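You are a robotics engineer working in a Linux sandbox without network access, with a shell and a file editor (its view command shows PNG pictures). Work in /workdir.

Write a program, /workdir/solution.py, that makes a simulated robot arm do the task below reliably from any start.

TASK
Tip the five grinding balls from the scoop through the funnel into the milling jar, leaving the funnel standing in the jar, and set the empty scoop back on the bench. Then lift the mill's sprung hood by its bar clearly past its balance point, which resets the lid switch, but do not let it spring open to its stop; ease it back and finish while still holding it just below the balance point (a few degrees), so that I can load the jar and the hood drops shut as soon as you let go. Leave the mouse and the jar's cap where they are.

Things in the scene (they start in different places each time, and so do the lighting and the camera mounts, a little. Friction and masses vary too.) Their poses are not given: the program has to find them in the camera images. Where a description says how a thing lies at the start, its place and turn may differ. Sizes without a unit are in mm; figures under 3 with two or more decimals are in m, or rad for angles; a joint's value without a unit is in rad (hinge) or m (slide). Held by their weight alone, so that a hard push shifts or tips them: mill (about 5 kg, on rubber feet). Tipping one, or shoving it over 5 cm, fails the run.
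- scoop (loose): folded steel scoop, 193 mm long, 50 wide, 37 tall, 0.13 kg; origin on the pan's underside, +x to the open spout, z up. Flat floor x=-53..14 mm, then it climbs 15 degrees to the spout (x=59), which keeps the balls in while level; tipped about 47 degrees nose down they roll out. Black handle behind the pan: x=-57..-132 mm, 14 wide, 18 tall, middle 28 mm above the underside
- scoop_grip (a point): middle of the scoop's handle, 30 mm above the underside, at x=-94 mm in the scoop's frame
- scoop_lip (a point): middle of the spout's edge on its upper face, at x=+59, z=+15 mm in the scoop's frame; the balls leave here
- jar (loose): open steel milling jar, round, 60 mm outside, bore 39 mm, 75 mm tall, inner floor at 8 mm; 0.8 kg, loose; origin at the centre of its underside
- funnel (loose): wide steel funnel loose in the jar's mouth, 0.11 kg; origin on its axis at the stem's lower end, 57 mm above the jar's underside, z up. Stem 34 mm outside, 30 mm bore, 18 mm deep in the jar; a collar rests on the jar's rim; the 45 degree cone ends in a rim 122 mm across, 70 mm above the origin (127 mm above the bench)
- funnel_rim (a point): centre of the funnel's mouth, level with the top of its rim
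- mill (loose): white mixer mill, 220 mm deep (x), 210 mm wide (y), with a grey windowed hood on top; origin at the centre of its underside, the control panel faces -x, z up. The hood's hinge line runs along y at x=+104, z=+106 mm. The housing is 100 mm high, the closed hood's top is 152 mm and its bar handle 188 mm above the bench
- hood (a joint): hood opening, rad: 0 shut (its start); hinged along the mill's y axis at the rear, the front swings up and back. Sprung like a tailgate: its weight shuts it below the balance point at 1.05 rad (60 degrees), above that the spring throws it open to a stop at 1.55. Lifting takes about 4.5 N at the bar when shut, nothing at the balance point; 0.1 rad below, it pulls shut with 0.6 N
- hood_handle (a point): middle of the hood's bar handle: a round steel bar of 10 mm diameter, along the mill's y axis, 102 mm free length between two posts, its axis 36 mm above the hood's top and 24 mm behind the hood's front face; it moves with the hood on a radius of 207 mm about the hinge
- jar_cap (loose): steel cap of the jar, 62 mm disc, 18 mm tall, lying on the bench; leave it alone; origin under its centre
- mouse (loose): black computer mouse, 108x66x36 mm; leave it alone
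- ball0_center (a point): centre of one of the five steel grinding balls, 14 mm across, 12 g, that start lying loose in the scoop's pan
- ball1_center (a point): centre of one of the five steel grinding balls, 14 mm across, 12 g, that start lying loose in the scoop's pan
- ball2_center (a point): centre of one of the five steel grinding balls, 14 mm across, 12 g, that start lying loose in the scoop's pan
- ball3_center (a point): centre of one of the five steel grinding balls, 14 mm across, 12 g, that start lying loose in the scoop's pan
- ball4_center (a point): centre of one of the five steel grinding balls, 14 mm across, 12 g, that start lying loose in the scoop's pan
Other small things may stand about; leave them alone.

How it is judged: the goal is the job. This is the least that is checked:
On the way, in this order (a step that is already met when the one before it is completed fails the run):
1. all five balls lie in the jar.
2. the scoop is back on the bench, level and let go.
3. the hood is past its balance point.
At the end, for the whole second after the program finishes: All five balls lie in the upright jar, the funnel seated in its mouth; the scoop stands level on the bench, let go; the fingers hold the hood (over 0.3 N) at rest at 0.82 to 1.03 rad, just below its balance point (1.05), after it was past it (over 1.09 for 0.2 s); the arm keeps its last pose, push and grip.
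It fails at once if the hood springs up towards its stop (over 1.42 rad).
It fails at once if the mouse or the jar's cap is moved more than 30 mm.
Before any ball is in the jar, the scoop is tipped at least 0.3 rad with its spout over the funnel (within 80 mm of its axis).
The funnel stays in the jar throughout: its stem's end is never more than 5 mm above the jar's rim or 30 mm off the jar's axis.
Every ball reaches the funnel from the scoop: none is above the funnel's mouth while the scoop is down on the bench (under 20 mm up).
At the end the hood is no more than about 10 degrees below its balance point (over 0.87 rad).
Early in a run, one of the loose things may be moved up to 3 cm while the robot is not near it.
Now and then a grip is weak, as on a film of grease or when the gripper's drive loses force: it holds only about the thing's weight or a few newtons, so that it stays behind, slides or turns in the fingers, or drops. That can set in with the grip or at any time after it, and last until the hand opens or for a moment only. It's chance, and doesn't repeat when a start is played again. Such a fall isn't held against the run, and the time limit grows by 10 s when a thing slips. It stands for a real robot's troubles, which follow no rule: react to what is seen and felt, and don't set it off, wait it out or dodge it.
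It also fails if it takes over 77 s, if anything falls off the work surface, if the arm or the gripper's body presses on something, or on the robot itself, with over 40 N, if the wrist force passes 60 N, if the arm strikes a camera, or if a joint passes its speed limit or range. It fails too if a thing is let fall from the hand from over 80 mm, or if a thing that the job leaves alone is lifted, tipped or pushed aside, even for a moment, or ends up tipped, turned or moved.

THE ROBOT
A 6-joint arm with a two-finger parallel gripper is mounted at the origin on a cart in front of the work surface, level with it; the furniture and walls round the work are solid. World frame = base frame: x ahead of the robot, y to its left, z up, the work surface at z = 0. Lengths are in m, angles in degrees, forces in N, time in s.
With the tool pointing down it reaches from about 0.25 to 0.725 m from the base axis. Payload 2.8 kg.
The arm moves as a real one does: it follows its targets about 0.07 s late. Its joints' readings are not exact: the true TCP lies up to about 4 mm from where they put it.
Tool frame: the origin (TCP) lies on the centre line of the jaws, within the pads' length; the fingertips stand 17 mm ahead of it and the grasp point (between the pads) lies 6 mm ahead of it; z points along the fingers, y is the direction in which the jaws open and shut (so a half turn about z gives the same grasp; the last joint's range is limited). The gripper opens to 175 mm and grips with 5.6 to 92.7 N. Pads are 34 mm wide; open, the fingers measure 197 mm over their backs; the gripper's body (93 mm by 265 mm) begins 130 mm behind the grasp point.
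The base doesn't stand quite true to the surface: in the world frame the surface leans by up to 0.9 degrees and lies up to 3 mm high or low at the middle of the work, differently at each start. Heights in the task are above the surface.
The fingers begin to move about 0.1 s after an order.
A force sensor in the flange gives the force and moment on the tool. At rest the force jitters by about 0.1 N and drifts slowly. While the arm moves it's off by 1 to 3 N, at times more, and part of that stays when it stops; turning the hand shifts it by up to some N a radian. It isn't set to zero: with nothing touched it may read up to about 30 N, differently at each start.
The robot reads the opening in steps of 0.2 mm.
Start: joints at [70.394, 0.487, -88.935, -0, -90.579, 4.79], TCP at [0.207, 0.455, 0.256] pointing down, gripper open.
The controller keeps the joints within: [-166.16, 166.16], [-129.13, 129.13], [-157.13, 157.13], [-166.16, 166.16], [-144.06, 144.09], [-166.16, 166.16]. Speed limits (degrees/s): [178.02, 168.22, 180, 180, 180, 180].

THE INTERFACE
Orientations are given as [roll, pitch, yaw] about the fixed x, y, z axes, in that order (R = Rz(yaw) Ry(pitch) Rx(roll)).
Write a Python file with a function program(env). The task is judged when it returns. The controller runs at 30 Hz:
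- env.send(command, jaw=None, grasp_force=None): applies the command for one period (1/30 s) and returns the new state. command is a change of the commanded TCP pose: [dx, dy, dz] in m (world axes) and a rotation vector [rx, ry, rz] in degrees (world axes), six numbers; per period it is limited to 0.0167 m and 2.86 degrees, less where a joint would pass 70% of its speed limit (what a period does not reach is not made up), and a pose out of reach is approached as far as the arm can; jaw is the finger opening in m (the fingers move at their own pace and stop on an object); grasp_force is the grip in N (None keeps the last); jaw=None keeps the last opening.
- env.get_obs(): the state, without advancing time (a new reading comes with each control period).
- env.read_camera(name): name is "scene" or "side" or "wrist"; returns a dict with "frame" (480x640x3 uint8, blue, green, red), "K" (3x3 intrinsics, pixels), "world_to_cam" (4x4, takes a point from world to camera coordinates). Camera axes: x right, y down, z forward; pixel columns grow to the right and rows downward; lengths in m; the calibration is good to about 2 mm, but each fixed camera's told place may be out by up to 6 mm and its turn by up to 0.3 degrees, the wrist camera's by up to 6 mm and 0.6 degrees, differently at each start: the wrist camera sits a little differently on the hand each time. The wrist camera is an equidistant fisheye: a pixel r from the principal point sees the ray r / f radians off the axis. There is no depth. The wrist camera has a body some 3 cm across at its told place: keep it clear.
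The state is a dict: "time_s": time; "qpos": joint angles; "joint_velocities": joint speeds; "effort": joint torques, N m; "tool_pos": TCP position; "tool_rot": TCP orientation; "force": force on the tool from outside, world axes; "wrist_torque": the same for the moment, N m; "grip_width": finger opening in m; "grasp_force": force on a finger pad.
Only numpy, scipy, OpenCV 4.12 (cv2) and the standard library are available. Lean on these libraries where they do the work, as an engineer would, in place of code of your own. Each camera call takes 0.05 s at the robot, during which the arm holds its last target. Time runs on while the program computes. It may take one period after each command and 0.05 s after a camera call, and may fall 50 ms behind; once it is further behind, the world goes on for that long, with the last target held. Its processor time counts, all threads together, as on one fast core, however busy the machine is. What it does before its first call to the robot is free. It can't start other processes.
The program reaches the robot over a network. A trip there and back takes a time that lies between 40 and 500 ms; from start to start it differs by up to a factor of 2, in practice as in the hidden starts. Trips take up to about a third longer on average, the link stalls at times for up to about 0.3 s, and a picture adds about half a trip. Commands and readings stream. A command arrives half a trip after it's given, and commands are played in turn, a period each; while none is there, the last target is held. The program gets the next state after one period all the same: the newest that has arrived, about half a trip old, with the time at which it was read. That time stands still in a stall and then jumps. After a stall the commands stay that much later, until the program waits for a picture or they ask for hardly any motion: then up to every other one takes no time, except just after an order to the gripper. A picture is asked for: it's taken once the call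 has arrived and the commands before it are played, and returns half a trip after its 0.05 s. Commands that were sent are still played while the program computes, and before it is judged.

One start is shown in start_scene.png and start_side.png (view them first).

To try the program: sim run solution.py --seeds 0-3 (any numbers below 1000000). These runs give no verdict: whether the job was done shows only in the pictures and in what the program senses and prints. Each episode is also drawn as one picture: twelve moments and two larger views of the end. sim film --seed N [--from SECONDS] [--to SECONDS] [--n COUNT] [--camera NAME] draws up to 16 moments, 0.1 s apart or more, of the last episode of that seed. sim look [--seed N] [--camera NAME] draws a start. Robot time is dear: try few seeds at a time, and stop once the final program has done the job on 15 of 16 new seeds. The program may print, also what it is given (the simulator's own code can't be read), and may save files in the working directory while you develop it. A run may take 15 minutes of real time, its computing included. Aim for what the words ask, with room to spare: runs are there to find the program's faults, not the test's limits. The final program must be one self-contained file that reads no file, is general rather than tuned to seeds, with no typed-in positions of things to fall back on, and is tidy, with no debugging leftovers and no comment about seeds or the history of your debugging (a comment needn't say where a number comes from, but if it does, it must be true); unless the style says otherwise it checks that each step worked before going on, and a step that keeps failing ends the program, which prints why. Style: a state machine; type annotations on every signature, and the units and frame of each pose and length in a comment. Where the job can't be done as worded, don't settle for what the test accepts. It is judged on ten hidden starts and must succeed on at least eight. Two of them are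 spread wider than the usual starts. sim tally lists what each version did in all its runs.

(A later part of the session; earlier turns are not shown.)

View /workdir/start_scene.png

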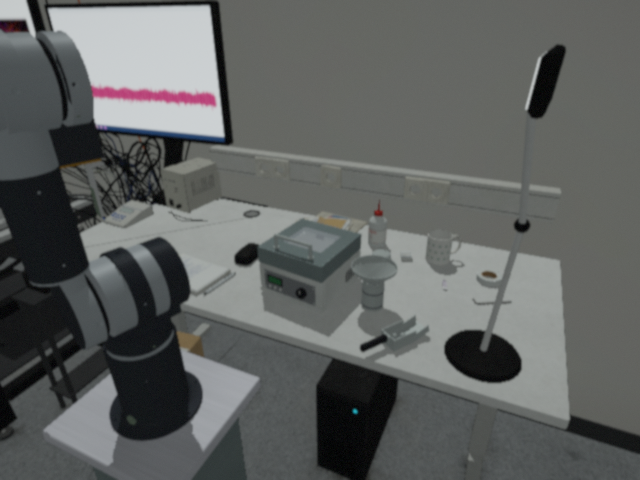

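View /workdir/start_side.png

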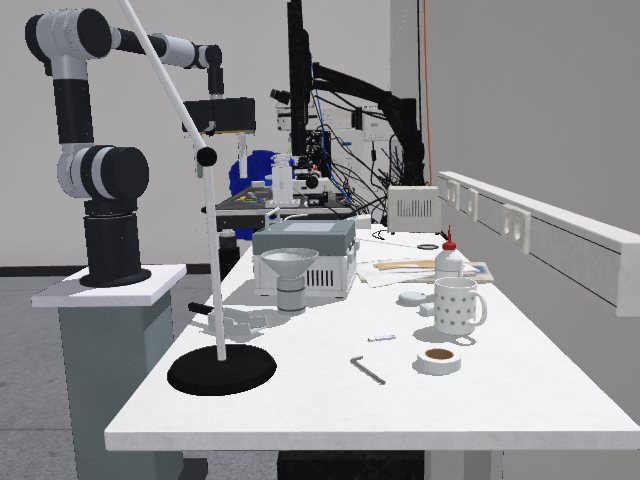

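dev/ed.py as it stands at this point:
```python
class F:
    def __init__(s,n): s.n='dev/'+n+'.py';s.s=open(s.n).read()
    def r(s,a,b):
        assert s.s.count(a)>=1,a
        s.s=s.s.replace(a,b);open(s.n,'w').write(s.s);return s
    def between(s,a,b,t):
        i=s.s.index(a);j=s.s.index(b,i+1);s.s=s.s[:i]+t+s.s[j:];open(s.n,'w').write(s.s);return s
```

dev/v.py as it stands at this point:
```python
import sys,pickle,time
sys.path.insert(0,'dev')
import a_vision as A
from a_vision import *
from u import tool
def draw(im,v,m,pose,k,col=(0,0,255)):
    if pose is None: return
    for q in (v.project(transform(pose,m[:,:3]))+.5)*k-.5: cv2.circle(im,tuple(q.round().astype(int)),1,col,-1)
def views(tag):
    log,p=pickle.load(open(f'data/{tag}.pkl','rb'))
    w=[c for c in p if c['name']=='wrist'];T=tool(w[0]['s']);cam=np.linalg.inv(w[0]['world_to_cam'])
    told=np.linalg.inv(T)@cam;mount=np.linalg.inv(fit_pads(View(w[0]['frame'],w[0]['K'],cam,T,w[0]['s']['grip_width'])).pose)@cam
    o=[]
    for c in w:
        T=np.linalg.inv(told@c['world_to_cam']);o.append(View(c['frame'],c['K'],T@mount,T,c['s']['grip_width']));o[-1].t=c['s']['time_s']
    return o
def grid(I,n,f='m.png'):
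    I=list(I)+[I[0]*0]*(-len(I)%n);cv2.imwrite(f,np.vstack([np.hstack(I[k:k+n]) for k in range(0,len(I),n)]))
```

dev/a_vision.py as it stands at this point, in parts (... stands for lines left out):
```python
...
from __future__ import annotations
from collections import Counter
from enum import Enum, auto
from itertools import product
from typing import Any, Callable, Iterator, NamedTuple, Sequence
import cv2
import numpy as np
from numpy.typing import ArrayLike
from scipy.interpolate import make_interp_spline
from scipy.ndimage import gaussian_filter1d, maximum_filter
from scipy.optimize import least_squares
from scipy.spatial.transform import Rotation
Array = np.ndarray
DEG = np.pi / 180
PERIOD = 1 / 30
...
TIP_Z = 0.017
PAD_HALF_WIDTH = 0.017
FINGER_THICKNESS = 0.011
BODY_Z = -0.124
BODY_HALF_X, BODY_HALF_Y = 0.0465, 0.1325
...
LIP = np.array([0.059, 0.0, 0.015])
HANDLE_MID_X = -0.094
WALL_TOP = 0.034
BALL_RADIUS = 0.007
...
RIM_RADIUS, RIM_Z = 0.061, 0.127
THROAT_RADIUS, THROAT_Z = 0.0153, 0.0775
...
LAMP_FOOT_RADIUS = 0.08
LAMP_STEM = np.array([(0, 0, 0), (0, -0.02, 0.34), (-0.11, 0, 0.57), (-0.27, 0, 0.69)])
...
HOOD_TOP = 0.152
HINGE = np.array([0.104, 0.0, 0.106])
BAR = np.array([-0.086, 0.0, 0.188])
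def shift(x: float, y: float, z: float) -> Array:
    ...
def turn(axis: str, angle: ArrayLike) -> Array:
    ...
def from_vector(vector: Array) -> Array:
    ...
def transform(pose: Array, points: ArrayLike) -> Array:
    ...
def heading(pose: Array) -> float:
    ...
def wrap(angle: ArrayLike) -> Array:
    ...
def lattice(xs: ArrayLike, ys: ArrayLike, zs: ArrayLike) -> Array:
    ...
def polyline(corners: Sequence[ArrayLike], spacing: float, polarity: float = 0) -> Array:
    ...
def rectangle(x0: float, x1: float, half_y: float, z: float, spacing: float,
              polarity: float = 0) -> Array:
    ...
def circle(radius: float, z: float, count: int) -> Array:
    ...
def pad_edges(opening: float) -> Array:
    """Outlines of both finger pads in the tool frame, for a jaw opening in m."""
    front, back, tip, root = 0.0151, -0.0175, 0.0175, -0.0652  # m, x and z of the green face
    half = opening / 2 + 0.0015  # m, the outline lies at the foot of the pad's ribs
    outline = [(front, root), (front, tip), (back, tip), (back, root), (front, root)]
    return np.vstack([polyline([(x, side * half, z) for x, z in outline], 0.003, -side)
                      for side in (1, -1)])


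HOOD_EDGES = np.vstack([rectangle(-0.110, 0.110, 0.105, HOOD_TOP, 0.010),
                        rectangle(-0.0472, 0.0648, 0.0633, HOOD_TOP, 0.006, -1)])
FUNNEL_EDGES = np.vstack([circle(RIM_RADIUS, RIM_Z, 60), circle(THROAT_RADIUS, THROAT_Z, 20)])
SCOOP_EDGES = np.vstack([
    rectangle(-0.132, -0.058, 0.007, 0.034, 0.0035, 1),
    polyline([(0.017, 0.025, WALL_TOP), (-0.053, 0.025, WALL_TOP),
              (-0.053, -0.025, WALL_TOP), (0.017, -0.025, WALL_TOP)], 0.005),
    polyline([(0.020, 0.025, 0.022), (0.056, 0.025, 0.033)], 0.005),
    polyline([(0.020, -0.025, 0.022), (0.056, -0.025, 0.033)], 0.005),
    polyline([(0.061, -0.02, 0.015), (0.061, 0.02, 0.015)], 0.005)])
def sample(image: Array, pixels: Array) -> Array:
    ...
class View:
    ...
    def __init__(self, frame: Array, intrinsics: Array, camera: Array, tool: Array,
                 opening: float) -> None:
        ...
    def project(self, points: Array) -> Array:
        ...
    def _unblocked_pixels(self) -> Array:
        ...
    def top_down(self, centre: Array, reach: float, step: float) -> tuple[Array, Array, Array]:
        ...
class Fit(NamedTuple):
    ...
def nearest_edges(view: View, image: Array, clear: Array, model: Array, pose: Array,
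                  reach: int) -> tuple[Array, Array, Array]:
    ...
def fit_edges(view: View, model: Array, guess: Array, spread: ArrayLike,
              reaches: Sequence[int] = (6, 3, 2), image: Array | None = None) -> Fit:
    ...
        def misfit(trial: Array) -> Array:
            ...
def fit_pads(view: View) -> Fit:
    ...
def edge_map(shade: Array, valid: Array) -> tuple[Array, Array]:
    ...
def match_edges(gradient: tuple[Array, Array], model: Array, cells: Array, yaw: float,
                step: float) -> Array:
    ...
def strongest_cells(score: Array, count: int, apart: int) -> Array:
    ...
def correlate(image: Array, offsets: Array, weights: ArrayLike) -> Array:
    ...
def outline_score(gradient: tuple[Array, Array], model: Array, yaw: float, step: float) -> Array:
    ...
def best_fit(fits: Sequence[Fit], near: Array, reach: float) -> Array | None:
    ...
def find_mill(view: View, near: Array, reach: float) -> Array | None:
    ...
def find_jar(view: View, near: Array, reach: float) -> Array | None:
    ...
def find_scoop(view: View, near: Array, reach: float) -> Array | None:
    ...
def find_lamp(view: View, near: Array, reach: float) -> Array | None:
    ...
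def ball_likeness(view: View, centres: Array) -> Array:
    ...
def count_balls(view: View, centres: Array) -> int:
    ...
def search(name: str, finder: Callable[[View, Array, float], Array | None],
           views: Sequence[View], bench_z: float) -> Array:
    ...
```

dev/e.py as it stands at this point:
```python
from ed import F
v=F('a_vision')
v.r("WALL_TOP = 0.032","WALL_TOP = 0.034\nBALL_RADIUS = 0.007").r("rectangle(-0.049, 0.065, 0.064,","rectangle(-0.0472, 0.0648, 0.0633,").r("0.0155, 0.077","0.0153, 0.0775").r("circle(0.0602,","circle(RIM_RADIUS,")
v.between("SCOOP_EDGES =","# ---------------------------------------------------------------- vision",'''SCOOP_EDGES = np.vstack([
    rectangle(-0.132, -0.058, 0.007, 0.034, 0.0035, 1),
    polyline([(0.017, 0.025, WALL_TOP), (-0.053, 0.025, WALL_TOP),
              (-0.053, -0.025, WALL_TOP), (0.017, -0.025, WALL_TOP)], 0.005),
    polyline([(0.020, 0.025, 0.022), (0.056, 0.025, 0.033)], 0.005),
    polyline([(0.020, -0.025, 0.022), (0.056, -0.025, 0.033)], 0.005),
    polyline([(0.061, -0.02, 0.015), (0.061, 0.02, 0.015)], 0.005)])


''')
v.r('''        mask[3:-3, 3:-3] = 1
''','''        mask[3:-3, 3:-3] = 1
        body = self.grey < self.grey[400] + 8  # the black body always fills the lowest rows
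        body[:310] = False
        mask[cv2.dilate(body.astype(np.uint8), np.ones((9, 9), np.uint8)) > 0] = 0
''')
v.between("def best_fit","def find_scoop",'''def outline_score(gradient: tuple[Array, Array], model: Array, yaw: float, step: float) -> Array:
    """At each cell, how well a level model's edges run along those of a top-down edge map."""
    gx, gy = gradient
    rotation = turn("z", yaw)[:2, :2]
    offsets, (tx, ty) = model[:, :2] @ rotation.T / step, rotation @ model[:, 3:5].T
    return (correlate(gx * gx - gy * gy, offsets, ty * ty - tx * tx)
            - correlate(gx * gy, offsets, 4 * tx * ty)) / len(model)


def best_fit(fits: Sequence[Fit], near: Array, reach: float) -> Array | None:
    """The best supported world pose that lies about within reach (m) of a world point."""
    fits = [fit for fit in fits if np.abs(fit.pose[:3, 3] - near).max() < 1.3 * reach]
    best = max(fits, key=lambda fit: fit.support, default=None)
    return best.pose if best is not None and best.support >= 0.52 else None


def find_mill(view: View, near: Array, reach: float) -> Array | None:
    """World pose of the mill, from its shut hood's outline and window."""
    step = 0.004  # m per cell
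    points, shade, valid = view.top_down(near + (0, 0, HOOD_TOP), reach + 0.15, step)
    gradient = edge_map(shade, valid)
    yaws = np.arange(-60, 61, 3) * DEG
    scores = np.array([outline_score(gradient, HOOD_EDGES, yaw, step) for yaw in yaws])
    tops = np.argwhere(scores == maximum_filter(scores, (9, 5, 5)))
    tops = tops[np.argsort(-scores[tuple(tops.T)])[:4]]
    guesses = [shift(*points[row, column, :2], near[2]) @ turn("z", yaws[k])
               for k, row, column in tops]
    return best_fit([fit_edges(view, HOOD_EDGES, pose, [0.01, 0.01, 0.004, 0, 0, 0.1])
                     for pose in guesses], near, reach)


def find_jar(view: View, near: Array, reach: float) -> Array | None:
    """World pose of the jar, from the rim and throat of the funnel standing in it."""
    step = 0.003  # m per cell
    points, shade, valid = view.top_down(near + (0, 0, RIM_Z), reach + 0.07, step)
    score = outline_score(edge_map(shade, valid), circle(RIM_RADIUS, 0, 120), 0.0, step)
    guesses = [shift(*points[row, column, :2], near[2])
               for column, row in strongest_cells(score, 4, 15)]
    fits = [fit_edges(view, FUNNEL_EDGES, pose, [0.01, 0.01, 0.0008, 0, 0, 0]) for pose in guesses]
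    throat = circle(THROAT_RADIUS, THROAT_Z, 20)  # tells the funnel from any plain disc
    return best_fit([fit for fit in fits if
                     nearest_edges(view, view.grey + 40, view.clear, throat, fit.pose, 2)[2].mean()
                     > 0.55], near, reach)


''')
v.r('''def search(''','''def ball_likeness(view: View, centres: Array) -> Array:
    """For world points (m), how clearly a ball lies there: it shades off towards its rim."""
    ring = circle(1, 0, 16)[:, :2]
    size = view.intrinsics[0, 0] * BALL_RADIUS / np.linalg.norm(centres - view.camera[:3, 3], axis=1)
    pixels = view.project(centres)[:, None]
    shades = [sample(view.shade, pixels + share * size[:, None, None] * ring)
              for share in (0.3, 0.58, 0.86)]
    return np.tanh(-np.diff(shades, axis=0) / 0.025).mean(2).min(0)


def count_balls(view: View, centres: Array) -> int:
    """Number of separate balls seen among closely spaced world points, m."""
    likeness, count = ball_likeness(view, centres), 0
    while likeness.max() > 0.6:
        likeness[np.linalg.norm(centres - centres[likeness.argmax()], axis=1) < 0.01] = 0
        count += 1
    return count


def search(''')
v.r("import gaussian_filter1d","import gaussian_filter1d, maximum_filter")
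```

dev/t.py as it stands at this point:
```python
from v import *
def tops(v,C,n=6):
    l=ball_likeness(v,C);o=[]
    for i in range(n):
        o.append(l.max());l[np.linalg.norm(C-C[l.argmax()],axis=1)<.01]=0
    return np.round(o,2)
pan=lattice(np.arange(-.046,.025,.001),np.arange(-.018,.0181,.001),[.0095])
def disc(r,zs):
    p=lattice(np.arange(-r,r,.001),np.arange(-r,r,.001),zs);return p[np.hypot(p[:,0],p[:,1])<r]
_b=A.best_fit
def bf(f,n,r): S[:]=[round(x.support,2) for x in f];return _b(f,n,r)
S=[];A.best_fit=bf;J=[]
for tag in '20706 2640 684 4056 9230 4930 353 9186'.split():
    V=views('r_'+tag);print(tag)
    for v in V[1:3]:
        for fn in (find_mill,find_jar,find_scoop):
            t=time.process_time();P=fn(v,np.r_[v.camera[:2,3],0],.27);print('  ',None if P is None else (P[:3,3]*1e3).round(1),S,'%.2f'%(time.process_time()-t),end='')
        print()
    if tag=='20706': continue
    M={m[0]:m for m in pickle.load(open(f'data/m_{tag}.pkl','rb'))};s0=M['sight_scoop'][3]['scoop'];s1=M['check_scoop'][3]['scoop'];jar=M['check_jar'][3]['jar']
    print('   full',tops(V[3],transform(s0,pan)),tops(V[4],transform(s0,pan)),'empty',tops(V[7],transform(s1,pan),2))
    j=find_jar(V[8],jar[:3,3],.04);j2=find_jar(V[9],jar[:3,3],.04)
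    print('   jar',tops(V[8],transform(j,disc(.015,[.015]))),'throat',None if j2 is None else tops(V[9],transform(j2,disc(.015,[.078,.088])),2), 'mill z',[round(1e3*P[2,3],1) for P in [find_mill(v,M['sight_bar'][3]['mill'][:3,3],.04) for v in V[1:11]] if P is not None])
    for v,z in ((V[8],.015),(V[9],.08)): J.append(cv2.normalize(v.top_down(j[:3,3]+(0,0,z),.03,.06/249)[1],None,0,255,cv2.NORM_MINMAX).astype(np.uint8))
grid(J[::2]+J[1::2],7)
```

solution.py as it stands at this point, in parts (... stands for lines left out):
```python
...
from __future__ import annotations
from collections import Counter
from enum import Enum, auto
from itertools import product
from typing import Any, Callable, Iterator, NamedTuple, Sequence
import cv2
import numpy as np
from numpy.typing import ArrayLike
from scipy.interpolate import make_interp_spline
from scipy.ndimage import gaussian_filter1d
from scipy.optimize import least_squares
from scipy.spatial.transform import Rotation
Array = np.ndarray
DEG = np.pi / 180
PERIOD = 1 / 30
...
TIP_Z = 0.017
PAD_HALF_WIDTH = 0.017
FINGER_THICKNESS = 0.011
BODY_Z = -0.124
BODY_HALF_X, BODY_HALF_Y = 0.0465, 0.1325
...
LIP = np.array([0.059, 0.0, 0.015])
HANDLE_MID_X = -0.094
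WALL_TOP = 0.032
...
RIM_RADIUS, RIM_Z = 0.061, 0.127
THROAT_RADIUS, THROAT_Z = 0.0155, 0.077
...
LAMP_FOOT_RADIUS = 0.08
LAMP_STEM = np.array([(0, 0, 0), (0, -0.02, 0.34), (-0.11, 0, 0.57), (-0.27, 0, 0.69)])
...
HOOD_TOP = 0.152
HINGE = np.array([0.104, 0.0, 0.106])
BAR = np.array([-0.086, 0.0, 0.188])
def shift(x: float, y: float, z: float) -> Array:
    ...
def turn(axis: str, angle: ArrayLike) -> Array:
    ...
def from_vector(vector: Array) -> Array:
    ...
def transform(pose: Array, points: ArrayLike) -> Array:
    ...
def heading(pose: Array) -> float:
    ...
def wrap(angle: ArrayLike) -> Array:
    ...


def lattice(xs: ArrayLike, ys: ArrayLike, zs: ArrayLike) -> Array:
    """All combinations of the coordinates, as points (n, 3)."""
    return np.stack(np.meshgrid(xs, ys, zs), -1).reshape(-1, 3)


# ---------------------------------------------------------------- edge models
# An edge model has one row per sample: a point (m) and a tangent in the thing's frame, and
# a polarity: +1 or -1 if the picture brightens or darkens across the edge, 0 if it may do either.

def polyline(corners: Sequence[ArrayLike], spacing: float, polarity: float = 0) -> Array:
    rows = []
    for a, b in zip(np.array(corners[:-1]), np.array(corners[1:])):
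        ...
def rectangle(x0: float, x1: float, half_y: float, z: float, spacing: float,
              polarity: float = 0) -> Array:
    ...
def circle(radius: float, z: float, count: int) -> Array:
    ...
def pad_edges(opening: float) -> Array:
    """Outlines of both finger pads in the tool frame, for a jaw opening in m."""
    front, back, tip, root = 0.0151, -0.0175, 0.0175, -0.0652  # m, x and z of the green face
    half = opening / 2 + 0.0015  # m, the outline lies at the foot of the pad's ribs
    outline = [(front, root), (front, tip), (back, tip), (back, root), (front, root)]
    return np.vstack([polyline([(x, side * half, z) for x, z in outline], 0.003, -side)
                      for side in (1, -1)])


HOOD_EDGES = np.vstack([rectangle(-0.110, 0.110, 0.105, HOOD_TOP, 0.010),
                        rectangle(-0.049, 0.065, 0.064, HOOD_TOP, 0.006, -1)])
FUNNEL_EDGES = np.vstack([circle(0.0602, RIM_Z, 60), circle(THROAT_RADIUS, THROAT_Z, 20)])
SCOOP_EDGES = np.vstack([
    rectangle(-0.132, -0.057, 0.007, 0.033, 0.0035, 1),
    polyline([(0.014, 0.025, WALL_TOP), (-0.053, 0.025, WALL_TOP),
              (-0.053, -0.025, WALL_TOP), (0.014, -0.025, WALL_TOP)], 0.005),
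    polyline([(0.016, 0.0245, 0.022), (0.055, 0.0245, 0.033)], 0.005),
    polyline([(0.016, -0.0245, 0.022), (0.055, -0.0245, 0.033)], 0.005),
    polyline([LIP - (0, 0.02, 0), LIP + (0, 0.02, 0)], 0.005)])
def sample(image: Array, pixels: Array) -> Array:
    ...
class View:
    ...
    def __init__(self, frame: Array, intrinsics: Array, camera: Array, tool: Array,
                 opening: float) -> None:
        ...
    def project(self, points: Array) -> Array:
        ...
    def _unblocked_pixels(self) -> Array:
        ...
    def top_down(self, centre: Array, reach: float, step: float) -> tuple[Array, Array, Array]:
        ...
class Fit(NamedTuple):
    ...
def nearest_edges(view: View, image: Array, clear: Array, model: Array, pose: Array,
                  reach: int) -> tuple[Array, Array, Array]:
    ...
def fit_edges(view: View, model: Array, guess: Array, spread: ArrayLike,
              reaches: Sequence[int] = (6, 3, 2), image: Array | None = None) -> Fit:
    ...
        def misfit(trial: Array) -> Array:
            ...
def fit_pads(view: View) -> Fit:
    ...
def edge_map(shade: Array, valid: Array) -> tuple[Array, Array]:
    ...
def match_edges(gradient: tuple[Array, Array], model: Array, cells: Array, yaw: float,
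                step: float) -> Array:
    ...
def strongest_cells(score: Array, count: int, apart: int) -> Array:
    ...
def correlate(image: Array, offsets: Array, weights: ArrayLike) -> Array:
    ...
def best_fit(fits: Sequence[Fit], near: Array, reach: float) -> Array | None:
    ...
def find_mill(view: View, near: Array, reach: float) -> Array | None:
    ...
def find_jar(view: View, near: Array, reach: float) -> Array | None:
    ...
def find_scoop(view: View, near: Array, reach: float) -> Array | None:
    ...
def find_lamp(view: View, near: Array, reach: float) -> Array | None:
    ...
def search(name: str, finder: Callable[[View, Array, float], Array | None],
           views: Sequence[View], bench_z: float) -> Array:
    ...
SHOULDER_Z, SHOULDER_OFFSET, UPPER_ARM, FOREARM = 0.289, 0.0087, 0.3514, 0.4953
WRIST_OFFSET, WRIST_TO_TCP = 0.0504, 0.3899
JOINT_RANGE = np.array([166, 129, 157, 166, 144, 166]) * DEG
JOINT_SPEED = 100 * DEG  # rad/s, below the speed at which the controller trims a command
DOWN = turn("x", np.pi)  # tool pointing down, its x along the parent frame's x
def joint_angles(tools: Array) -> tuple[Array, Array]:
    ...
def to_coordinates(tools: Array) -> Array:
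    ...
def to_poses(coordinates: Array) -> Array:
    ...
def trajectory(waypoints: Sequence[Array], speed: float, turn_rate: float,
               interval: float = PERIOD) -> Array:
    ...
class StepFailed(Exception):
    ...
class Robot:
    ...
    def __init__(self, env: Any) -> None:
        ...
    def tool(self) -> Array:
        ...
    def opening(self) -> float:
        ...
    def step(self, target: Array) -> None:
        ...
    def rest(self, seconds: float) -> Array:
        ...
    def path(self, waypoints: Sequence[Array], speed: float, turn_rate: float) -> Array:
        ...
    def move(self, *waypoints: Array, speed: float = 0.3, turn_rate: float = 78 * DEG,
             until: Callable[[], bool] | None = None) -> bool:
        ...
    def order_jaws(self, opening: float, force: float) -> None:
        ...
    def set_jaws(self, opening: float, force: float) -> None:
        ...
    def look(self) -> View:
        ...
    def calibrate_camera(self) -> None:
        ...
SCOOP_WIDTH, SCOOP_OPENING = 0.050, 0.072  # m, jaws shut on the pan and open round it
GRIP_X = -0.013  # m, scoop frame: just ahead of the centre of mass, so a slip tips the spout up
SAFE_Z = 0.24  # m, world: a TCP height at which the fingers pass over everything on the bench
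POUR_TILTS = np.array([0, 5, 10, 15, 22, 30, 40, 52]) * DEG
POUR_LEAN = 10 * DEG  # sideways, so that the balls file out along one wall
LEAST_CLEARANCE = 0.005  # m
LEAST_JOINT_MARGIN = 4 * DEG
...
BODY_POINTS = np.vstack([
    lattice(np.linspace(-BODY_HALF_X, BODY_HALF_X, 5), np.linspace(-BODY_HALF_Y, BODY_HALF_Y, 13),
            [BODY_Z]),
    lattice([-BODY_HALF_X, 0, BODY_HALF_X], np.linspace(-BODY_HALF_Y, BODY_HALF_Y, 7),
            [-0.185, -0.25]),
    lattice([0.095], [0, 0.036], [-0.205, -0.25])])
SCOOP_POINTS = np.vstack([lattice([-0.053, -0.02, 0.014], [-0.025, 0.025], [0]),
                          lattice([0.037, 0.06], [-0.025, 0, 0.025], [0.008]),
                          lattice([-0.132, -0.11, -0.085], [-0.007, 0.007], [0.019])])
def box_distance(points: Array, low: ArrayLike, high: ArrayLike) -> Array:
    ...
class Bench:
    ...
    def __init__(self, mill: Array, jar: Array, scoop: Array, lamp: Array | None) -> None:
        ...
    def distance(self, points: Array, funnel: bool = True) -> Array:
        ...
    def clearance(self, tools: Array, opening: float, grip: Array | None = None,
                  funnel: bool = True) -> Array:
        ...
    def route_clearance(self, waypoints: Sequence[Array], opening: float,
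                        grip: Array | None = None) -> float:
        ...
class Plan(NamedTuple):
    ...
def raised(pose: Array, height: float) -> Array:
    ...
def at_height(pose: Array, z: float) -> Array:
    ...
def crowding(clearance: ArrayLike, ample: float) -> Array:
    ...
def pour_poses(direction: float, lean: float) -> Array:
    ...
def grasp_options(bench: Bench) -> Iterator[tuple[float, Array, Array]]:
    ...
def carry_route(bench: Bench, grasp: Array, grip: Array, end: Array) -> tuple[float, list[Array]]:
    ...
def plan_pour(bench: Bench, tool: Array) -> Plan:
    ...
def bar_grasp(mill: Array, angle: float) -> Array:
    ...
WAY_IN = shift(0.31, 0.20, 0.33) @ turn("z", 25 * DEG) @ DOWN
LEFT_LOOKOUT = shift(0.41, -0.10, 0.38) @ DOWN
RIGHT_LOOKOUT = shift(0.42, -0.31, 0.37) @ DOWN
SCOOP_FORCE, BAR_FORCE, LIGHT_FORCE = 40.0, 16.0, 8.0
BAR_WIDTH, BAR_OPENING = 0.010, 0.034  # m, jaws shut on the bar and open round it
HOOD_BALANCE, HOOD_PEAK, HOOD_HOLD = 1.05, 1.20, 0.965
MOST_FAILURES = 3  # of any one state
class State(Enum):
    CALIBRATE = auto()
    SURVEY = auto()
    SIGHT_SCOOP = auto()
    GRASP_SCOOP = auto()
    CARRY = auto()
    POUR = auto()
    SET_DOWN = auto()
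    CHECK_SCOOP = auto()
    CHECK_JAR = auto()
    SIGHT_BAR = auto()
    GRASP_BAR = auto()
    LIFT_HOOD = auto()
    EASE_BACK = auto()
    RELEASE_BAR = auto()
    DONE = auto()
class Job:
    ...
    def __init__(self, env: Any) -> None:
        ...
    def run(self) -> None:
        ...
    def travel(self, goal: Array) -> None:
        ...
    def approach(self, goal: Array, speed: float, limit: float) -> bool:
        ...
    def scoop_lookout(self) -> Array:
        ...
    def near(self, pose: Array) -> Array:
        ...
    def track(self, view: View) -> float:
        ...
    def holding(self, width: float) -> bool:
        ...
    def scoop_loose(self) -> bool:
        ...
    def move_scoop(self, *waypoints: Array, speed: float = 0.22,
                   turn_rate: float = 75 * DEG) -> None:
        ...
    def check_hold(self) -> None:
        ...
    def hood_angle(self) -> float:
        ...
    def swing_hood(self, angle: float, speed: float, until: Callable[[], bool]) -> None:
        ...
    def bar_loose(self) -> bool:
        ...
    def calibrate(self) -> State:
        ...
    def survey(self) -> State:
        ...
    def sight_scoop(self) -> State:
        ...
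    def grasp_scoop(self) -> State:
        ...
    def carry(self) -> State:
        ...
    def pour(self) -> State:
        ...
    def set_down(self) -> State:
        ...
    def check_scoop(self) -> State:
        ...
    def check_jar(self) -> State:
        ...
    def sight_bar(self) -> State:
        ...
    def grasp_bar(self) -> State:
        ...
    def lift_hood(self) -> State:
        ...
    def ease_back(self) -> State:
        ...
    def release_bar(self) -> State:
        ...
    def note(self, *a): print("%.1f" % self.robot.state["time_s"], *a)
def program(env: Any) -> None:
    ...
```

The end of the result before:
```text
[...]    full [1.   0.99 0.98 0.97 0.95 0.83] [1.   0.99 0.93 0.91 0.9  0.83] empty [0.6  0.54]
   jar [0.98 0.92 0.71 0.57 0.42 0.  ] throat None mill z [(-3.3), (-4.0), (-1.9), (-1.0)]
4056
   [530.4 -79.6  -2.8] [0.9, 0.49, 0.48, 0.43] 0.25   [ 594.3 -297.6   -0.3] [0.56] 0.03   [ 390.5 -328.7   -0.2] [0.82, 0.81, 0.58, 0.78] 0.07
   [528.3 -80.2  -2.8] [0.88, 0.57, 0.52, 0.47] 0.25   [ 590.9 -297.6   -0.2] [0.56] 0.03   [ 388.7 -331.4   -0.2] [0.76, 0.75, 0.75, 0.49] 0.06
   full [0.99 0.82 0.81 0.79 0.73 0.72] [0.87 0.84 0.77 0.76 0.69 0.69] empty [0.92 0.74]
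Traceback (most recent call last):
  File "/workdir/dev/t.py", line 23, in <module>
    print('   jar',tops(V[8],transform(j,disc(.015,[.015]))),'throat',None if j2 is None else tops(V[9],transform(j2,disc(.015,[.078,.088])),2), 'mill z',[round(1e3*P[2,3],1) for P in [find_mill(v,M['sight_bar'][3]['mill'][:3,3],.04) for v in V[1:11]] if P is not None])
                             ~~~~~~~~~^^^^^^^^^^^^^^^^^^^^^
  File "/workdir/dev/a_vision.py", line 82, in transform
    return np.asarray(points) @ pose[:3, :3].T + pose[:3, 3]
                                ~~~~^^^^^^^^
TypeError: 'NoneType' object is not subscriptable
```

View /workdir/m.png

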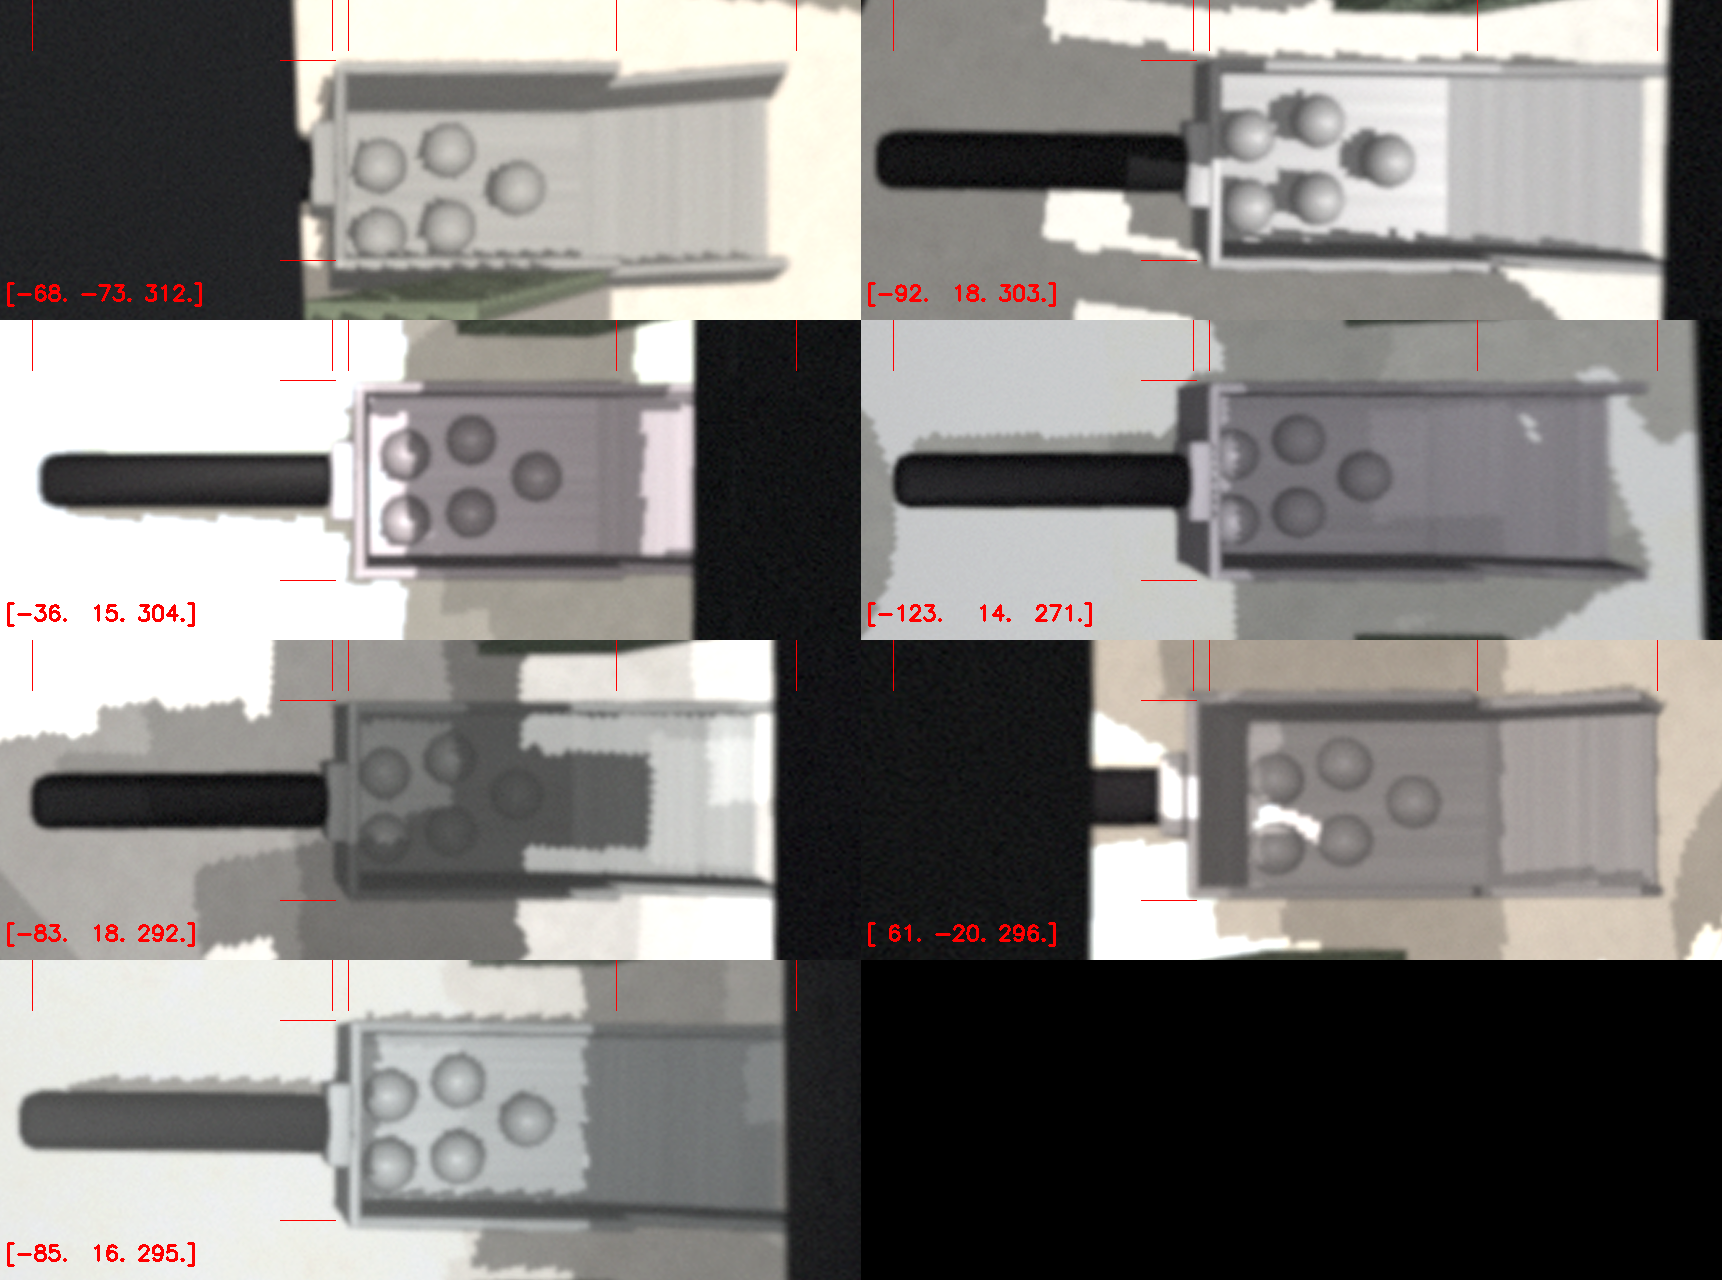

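```bash
cd /workdir; cat > dev/e.py <<'E'
from ed import F
v=F('a_vision')
v.r("np.vstack([circle(RIM_RADIUS, RIM_Z, 60), circle(THROAT_RADIUS, THROAT_Z, 20)])","np.vstack([circle(0.0595, RIM_Z, 48), circle(0.0622, RIM_Z, 48),\n                          circle(THROAT_RADIUS, THROAT_Z, 32)])")
v.between("    pixels = view.project(centres)[:, None]","def count_balls",'''    radii = np.vstack([share * ring for share in (0.45, 0.6, 0.75)])
    pixels = view.project(centres)[:, None] + size[:, None, None] * radii
    smooth = cv2.GaussianBlur(view.shade, (0, 0), 0.6)
    gx, gy = (sample(cv2.Sobel(smooth, -1, dx, 1 - dx), pixels) for dx in (1, 0))
    c, s = np.tile(ring, (3, 1)).T
    inward, sideways = -(gx * c + gy * s), np.abs(gx * s - gy * c)
    return ((inward - 0.5 * sideways) / (np.hypot(gx, gy) + 0.015)).mean(1)


''')
E
python3 dev/e.py; OMP_NUM_THREADS=1 python3 dev/t.py | sed 's/np.float64//g'
```

View /workdir/m.png

```text
20706
   [543.1 -80.3  -1.8] [0.84, 0.61, 0.46, 0.36] 0.27   [ 593.3 -378.9   -0.1] [0.69] 0.04   [ 395.3 -277.7    0. ] [0.82, 0.71, 0.73, 0.55] 0.07
   [533.5 -60.9  -2.5] [0.84, 0.49, 0.6, 0.52] 0.25   [ 589.9 -379.3    0. ] [0.57] 0.04   [ 393.6 -281.6    0.1] [0.89, 0.9, 0.87, 0.88] 0.06
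2640
   [ 498.3 -109.6   -1.4] [0.97, 0.45, 0.61, 0.45] 0.25   [ 584.6 -403.6   -0.3] [0.68] 0.04   [ 523.1 -286.4   -0.5] [0.81, 0.62, 0.88, 0.45] 0.06
   [ 518.8 -119.8   -1.7] [0.94, 0.46, 0.54, 0.48] 0.25   [ 581.8 -404.7   -0.2] [0.64] 0.03   [ 520.4 -287.6   -0.3] [0.81, 0.86, 0.81, 0.78] 0.06
   full [0.86 0.76 0.66 0.63 0.6  0.55] [0.9  0.87 0.85 0.84 0.8  0.52] empty [0.53 0.42]
   jar [0.72 0.47 0.47 0.33 0.2  0.  ] throat None mill z [(-1.7), (-1.8), (-2.6), (-2.8), (-2.6), (-2.7), (-1.5)]
684
   [536.3 -66.2  -3.2] [0.96, 0.6, 0.52, 0.6] 0.24   [ 558.5 -297.7   -0.2] [0.59, 0.34] 0.03   [ 476.9 -372.2   -0.2] [0.87, 0.86, 0.74, 0.4] 0.07
   [533.8 -66.2  -3.9] [0.95, 0.6, 0.55, 0.6] 0.24   [ 556.6 -299.9   -0.4] [0.66] 0.03   [ 473.9 -374.4   -0.5] [0.82, 0.81, 0.69, 0.37] 0.06
   full [0.78 0.72 0.64 0.6  0.59 0.54] [0.71 0.65 0.5  0.48 0.44 0.43] empty [0.49 0.35]
   jar [0.87 0.72 0.67 0.46 0.4  0.17] throat None mill z [(-3.3), (-4.0), (-1.9), (-1.0)]
4056
   [530.4 -79.6  -2.8] [0.9, 0.49, 0.48, 0.43] 0.25   [ 595.2 -295.8   -0.6] [0.55] 0.03   [ 390.5 -328.7   -0.2] [0.82, 0.81, 0.58, 0.78] 0.07
   [528.3 -80.2  -2.8] [0.88, 0.57, 0.52, 0.47] 0.24   [ 592.1 -298.4   -0.2] [0.53] 0.03   [ 388.7 -331.4   -0.2] [0.76, 0.75, 0.75, 0.49] 0.06
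   full [0.64 0.5  0.49 0.48 0.48 0.47] [0.58 0.57 0.54 0.53 0.53 0.52] empty [0.69 0.45]
   jar [0.86 0.4  0.3  0.02 0.01 0.  ] throat [0.36 0.33] mill z [(-3.0), (-3.4), (-2.6), (-2.6)]
9230
   [527.7  15.8  -0.5] [0.91, 0.61, 0.48, 0.43] 0.24   [ 627.8 -344.1   -0.5] [0.64] 0.04   [ 459.  -210.    -0.1] [0.88, 0.88, 0.85, 0.39] 0.07
   [549.3  14.2  -2.3] [0.99, 0.62, 0.53, 0.28] 0.26   [ 625.2 -345.7   -0.5] [0.65] 0.03   [ 453.5 -216.1    0.1] [0.72, 0.73, 0.76, 0.73] 0.07
   full [0.9  0.69 0.63 0.58 0.56 0.54] [0.83 0.71 0.63 0.46 0.45 0.44] empty [0.49 0.41]
   jar [0.86 0.76 0.51 0.4  0.34 0.17] throat [0.33 0.31] mill z [(-0.6), (-2.7), (-0.8), (-1.1)]
4930
   [517.9 -41.3  -1.9] [0.83, 0.45, 0.43, 0.48] 0.24   [ 563.8 -394.4   -0.4] [0.65] 0.03   [ 387.2 -297.9    0. ] [0.94, 0.82, 0.92, 0.5] 0.07
   [501.4 -49.1  -2.6] [0.99, 0.64, 0.59, 0.43] 0.25   [ 560.8 -395.7   -0.3] [0.53] 0.04   [ 388.  -302.4   -0.1] [0.81, 0.82, 0.81, 0.5] 0.07
   full [0.68 0.62 0.51 0.51 0.51 0.51] [0.74 0.71 0.71 0.68 0.67 0.65] empty [0.58 0.55]
   jar [0.89 0.54 0.45 0.41 0.1  0.  ] throat [0.31 0.25] mill z [(-1.9), (-2.8), (-0.6), (0.6)]
353
   [525.7   2.   -5.4] [0.9, 0.44, 0.57, 0.51] 0.25   [ 528.3 -448.8   -0.1] [0.67] 0.03   None [0.4, 0.42, 0.36, 0.35] 0.08
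   [523.4   2.5  -6.3] [0.95, 0.44, 0.55, 0.46] 0.25   [ 526.3 -449.7   -0.5] [0.54] 0.03   [ 410.5 -376.    -0.1] [0.86, 0.86, 0.81, 0.69] 0.07
   full [0.82 0.68 0.65 0.62 0.61 0.57] [0.86 0.85 0.73 0.51 0.47 0.47] empty [0.52 0.48]
   jar [0.93 0.73 0.52 0.51 0.39 0.36] throat [0.38 0.36] mill z [(-5.7), (-6.6), (-2.4)]
9186
   [562.5 -70.8  -4. ] [0.92, 0.63, 0.55, 0.23] 0.25   [ 651.3 -283.7   -0.2] [0.67] 0.03   [ 432.8 -374.3   -0.2] [0.74, 0.51, 0.73, 0.38] 0.06
   [560.  -69.7  -5.8] [0.92, 0.51, 0.53, 0.49] 0.26   [ 649.2 -285.1   -0.2] [0.69] 0.04   [ 430.9 -373.5    0.1] [0.95, 0.9, 0.95, 0.85] 0.06
   full [0.87 0.78 0.62 0.62 0.62 0.6 ] [0.89 0.87 0.87 0.86 0.85 0.55] empty [0.41 0.4 ]
   jar [0.79 0.72 0.35 0.24 0.18 0.17] throat [0.32 0.31] mill z [(-4.7), (-6.1), (-3.3), (-4.5)]
```

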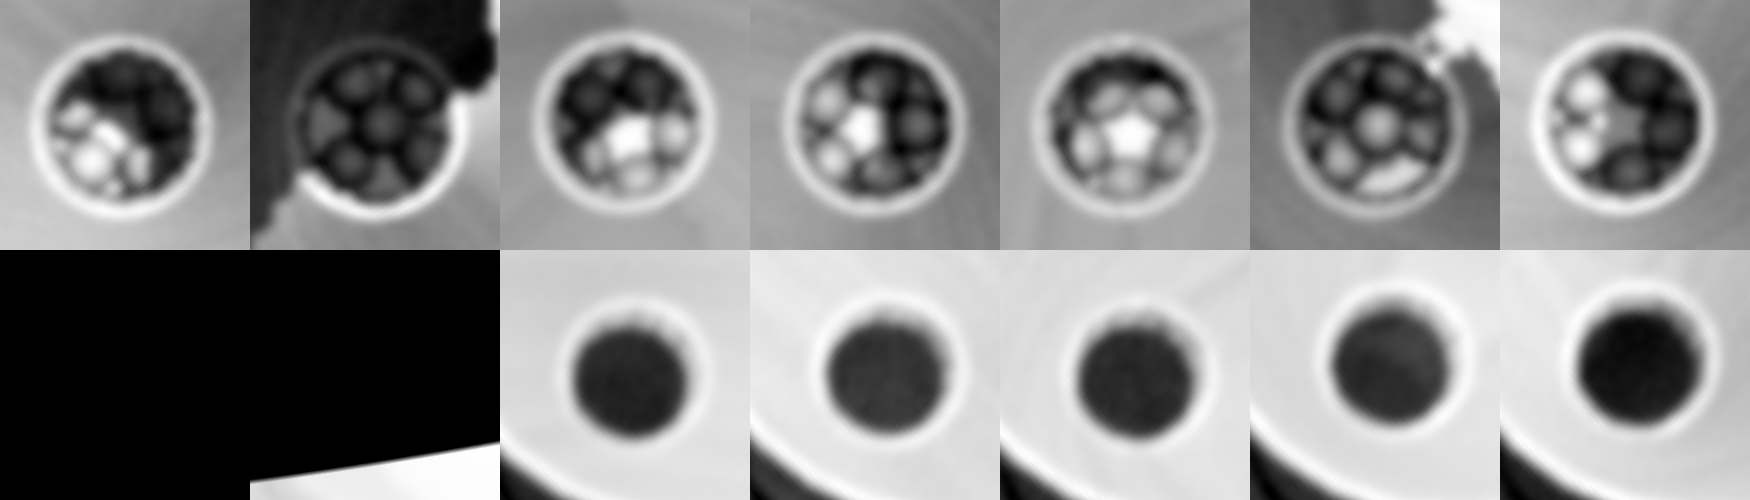

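```bash
cd /workdir; cat > dev/e.py <<'E'
from ed import F
v=F('a_vision')
v.between("FUNNEL_EDGES =","SCOOP_EDGES =","FUNNEL_EDGES = np.vstack([circle(0.0598, RIM_Z, 60), circle(THROAT_RADIUS, THROAT_Z, 24)])\n")
v.between("def ball_likeness","def search(",'''def seam_share(view: View, points: Array) -> float:
    """Share of world points (m) on thin dark seams, which balls have and bare steel has not."""
    kernel = cv2.getStructuringElement(cv2.MORPH_ELLIPSE, (9, 9))
    seams = cv2.morphologyEx(cv2.GaussianBlur(view.shade, (0, 0), 0.6), cv2.MORPH_BLACKHAT, kernel)
    return float((sample(seams, view.project(points[None])) > 0.025).mean())


def open_share(view: View, jar: Array) -> float:
    """Share of the funnel's throat that shows as a dark hole in a slanting view; jar is a world pose."""
    hole, edge = (sample(view.shade, view.project(transform(jar, points[None]))) for points in
                  (disc(0.011, THROAT_Z), circle(THROAT_RADIUS + 0.002, THROAT_Z, 40)[:, :3]))
    return float((hole < np.percentile(edge, 30) - 0.1).mean())


''')
v.r('''# ---------------------------------------------------------------- edge models''','''def disc(radius: float, z: float) -> Array:
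    """Points 1 mm apart that fill a level disc about the z axis, m."""
    ticks = np.arange(-radius, radius, 0.001)
    points = lattice(ticks, ticks, [z])
    return points[np.hypot(points[:, 0], points[:, 1]) < radius]


# ---------------------------------------------------------------- edge models''').r("\nBALL_RADIUS = 0.007","")
E
python3 dev/e.py; cat > dev/t.py <<'E'
from v import *
pan=lattice(np.arange(-.040,.014,.001),np.arange(-.013,.0131,.001),[.0095])
for tag in '2640 684 4056 9230 4930 353 9186'.split():
    V=views('r_'+tag)
    M={m[0]:m for m in pickle.load(open(f'data/m_{tag}.pkl','rb'))};s0=M['sight_scoop'][3]['scoop'];s1=M['check_scoop'][3]['scoop'];jar=M['check_jar'][3]['jar']
    J=[find_jar(v,jar[:3,3],.04) for v in V]
    print(tag,'pan full %.2f empty %.2f'%(seam_share(V[3],transform(s0,pan)),seam_share(V[7],transform(s1,pan))),'jar full %.2f'%seam_share(V[8],transform(J[8],disc(.013,.015))),'empty %.2f'%seam_share(V[2],transform(J[2],disc(.011,.077))),'open',[None if j is None else round(open_share(v,j),2) for v,j in zip(V,J)][1:],[round(fit_edges(V[k],FUNNEL_EDGES,J[k],[.01,.01,0,0,0,0]).support,2) for k in (1,2,8)])
E
python3 dev/t.py
```

```text
2640 pan full 0.44 empty 0.00 jar full 0.54 empty 0.45 open [1.0, 1.0, 1.0, 1.0, 1.0, None, 1.0, 0.68, None, None, None] [0.89, 0.94, 0.98]
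684 pan full 0.48 empty 0.00 jar full 0.72 empty 0.15 open [1.0, 1.0, 1.0, None, None, None, None, 0.25, None, 0.64, 0.69] [0.86, 0.87, 0.81]
4056 pan full 0.41 empty 0.00 jar full 0.63 empty 0.47 open [1.0, 0.44, None, None, None, None, None, 0.79, 1.0, None, 1.0, 1.0] [0.89, 0.81, 0.79]
9230 pan full 0.45 empty 0.00 jar full 0.60 empty 0.57 open [1.0, 1.0, None, None, None, None, None, 0.74, 1.0, None] [0.91, 0.99, 0.96]
4930 pan full 0.39 empty 0.00 jar full 0.62 empty 0.45 open [1.0, 0.59, 1.0, None, 1.0, None, 0.98, 0.58, 1.0, None, None, None] [0.93, 0.92, 0.98]
353 pan full 0.41 empty 0.00 jar full 0.70 empty 0.45 open [1.0, 0.46, 0.61, 0.72, 0.78, 0.29, 0.67, 0.66, 1.0, None, None, None] [0.9, 0.86, 0.88]
9186 pan full 0.47 empty 0.00 jar full 0.54 empty 0.57 open [1.0, 1.0, 0.01, None, None, None, None, 0.8, 1.0, None, 1.0, 1.0] [0.94, 0.99, 0.99]
```

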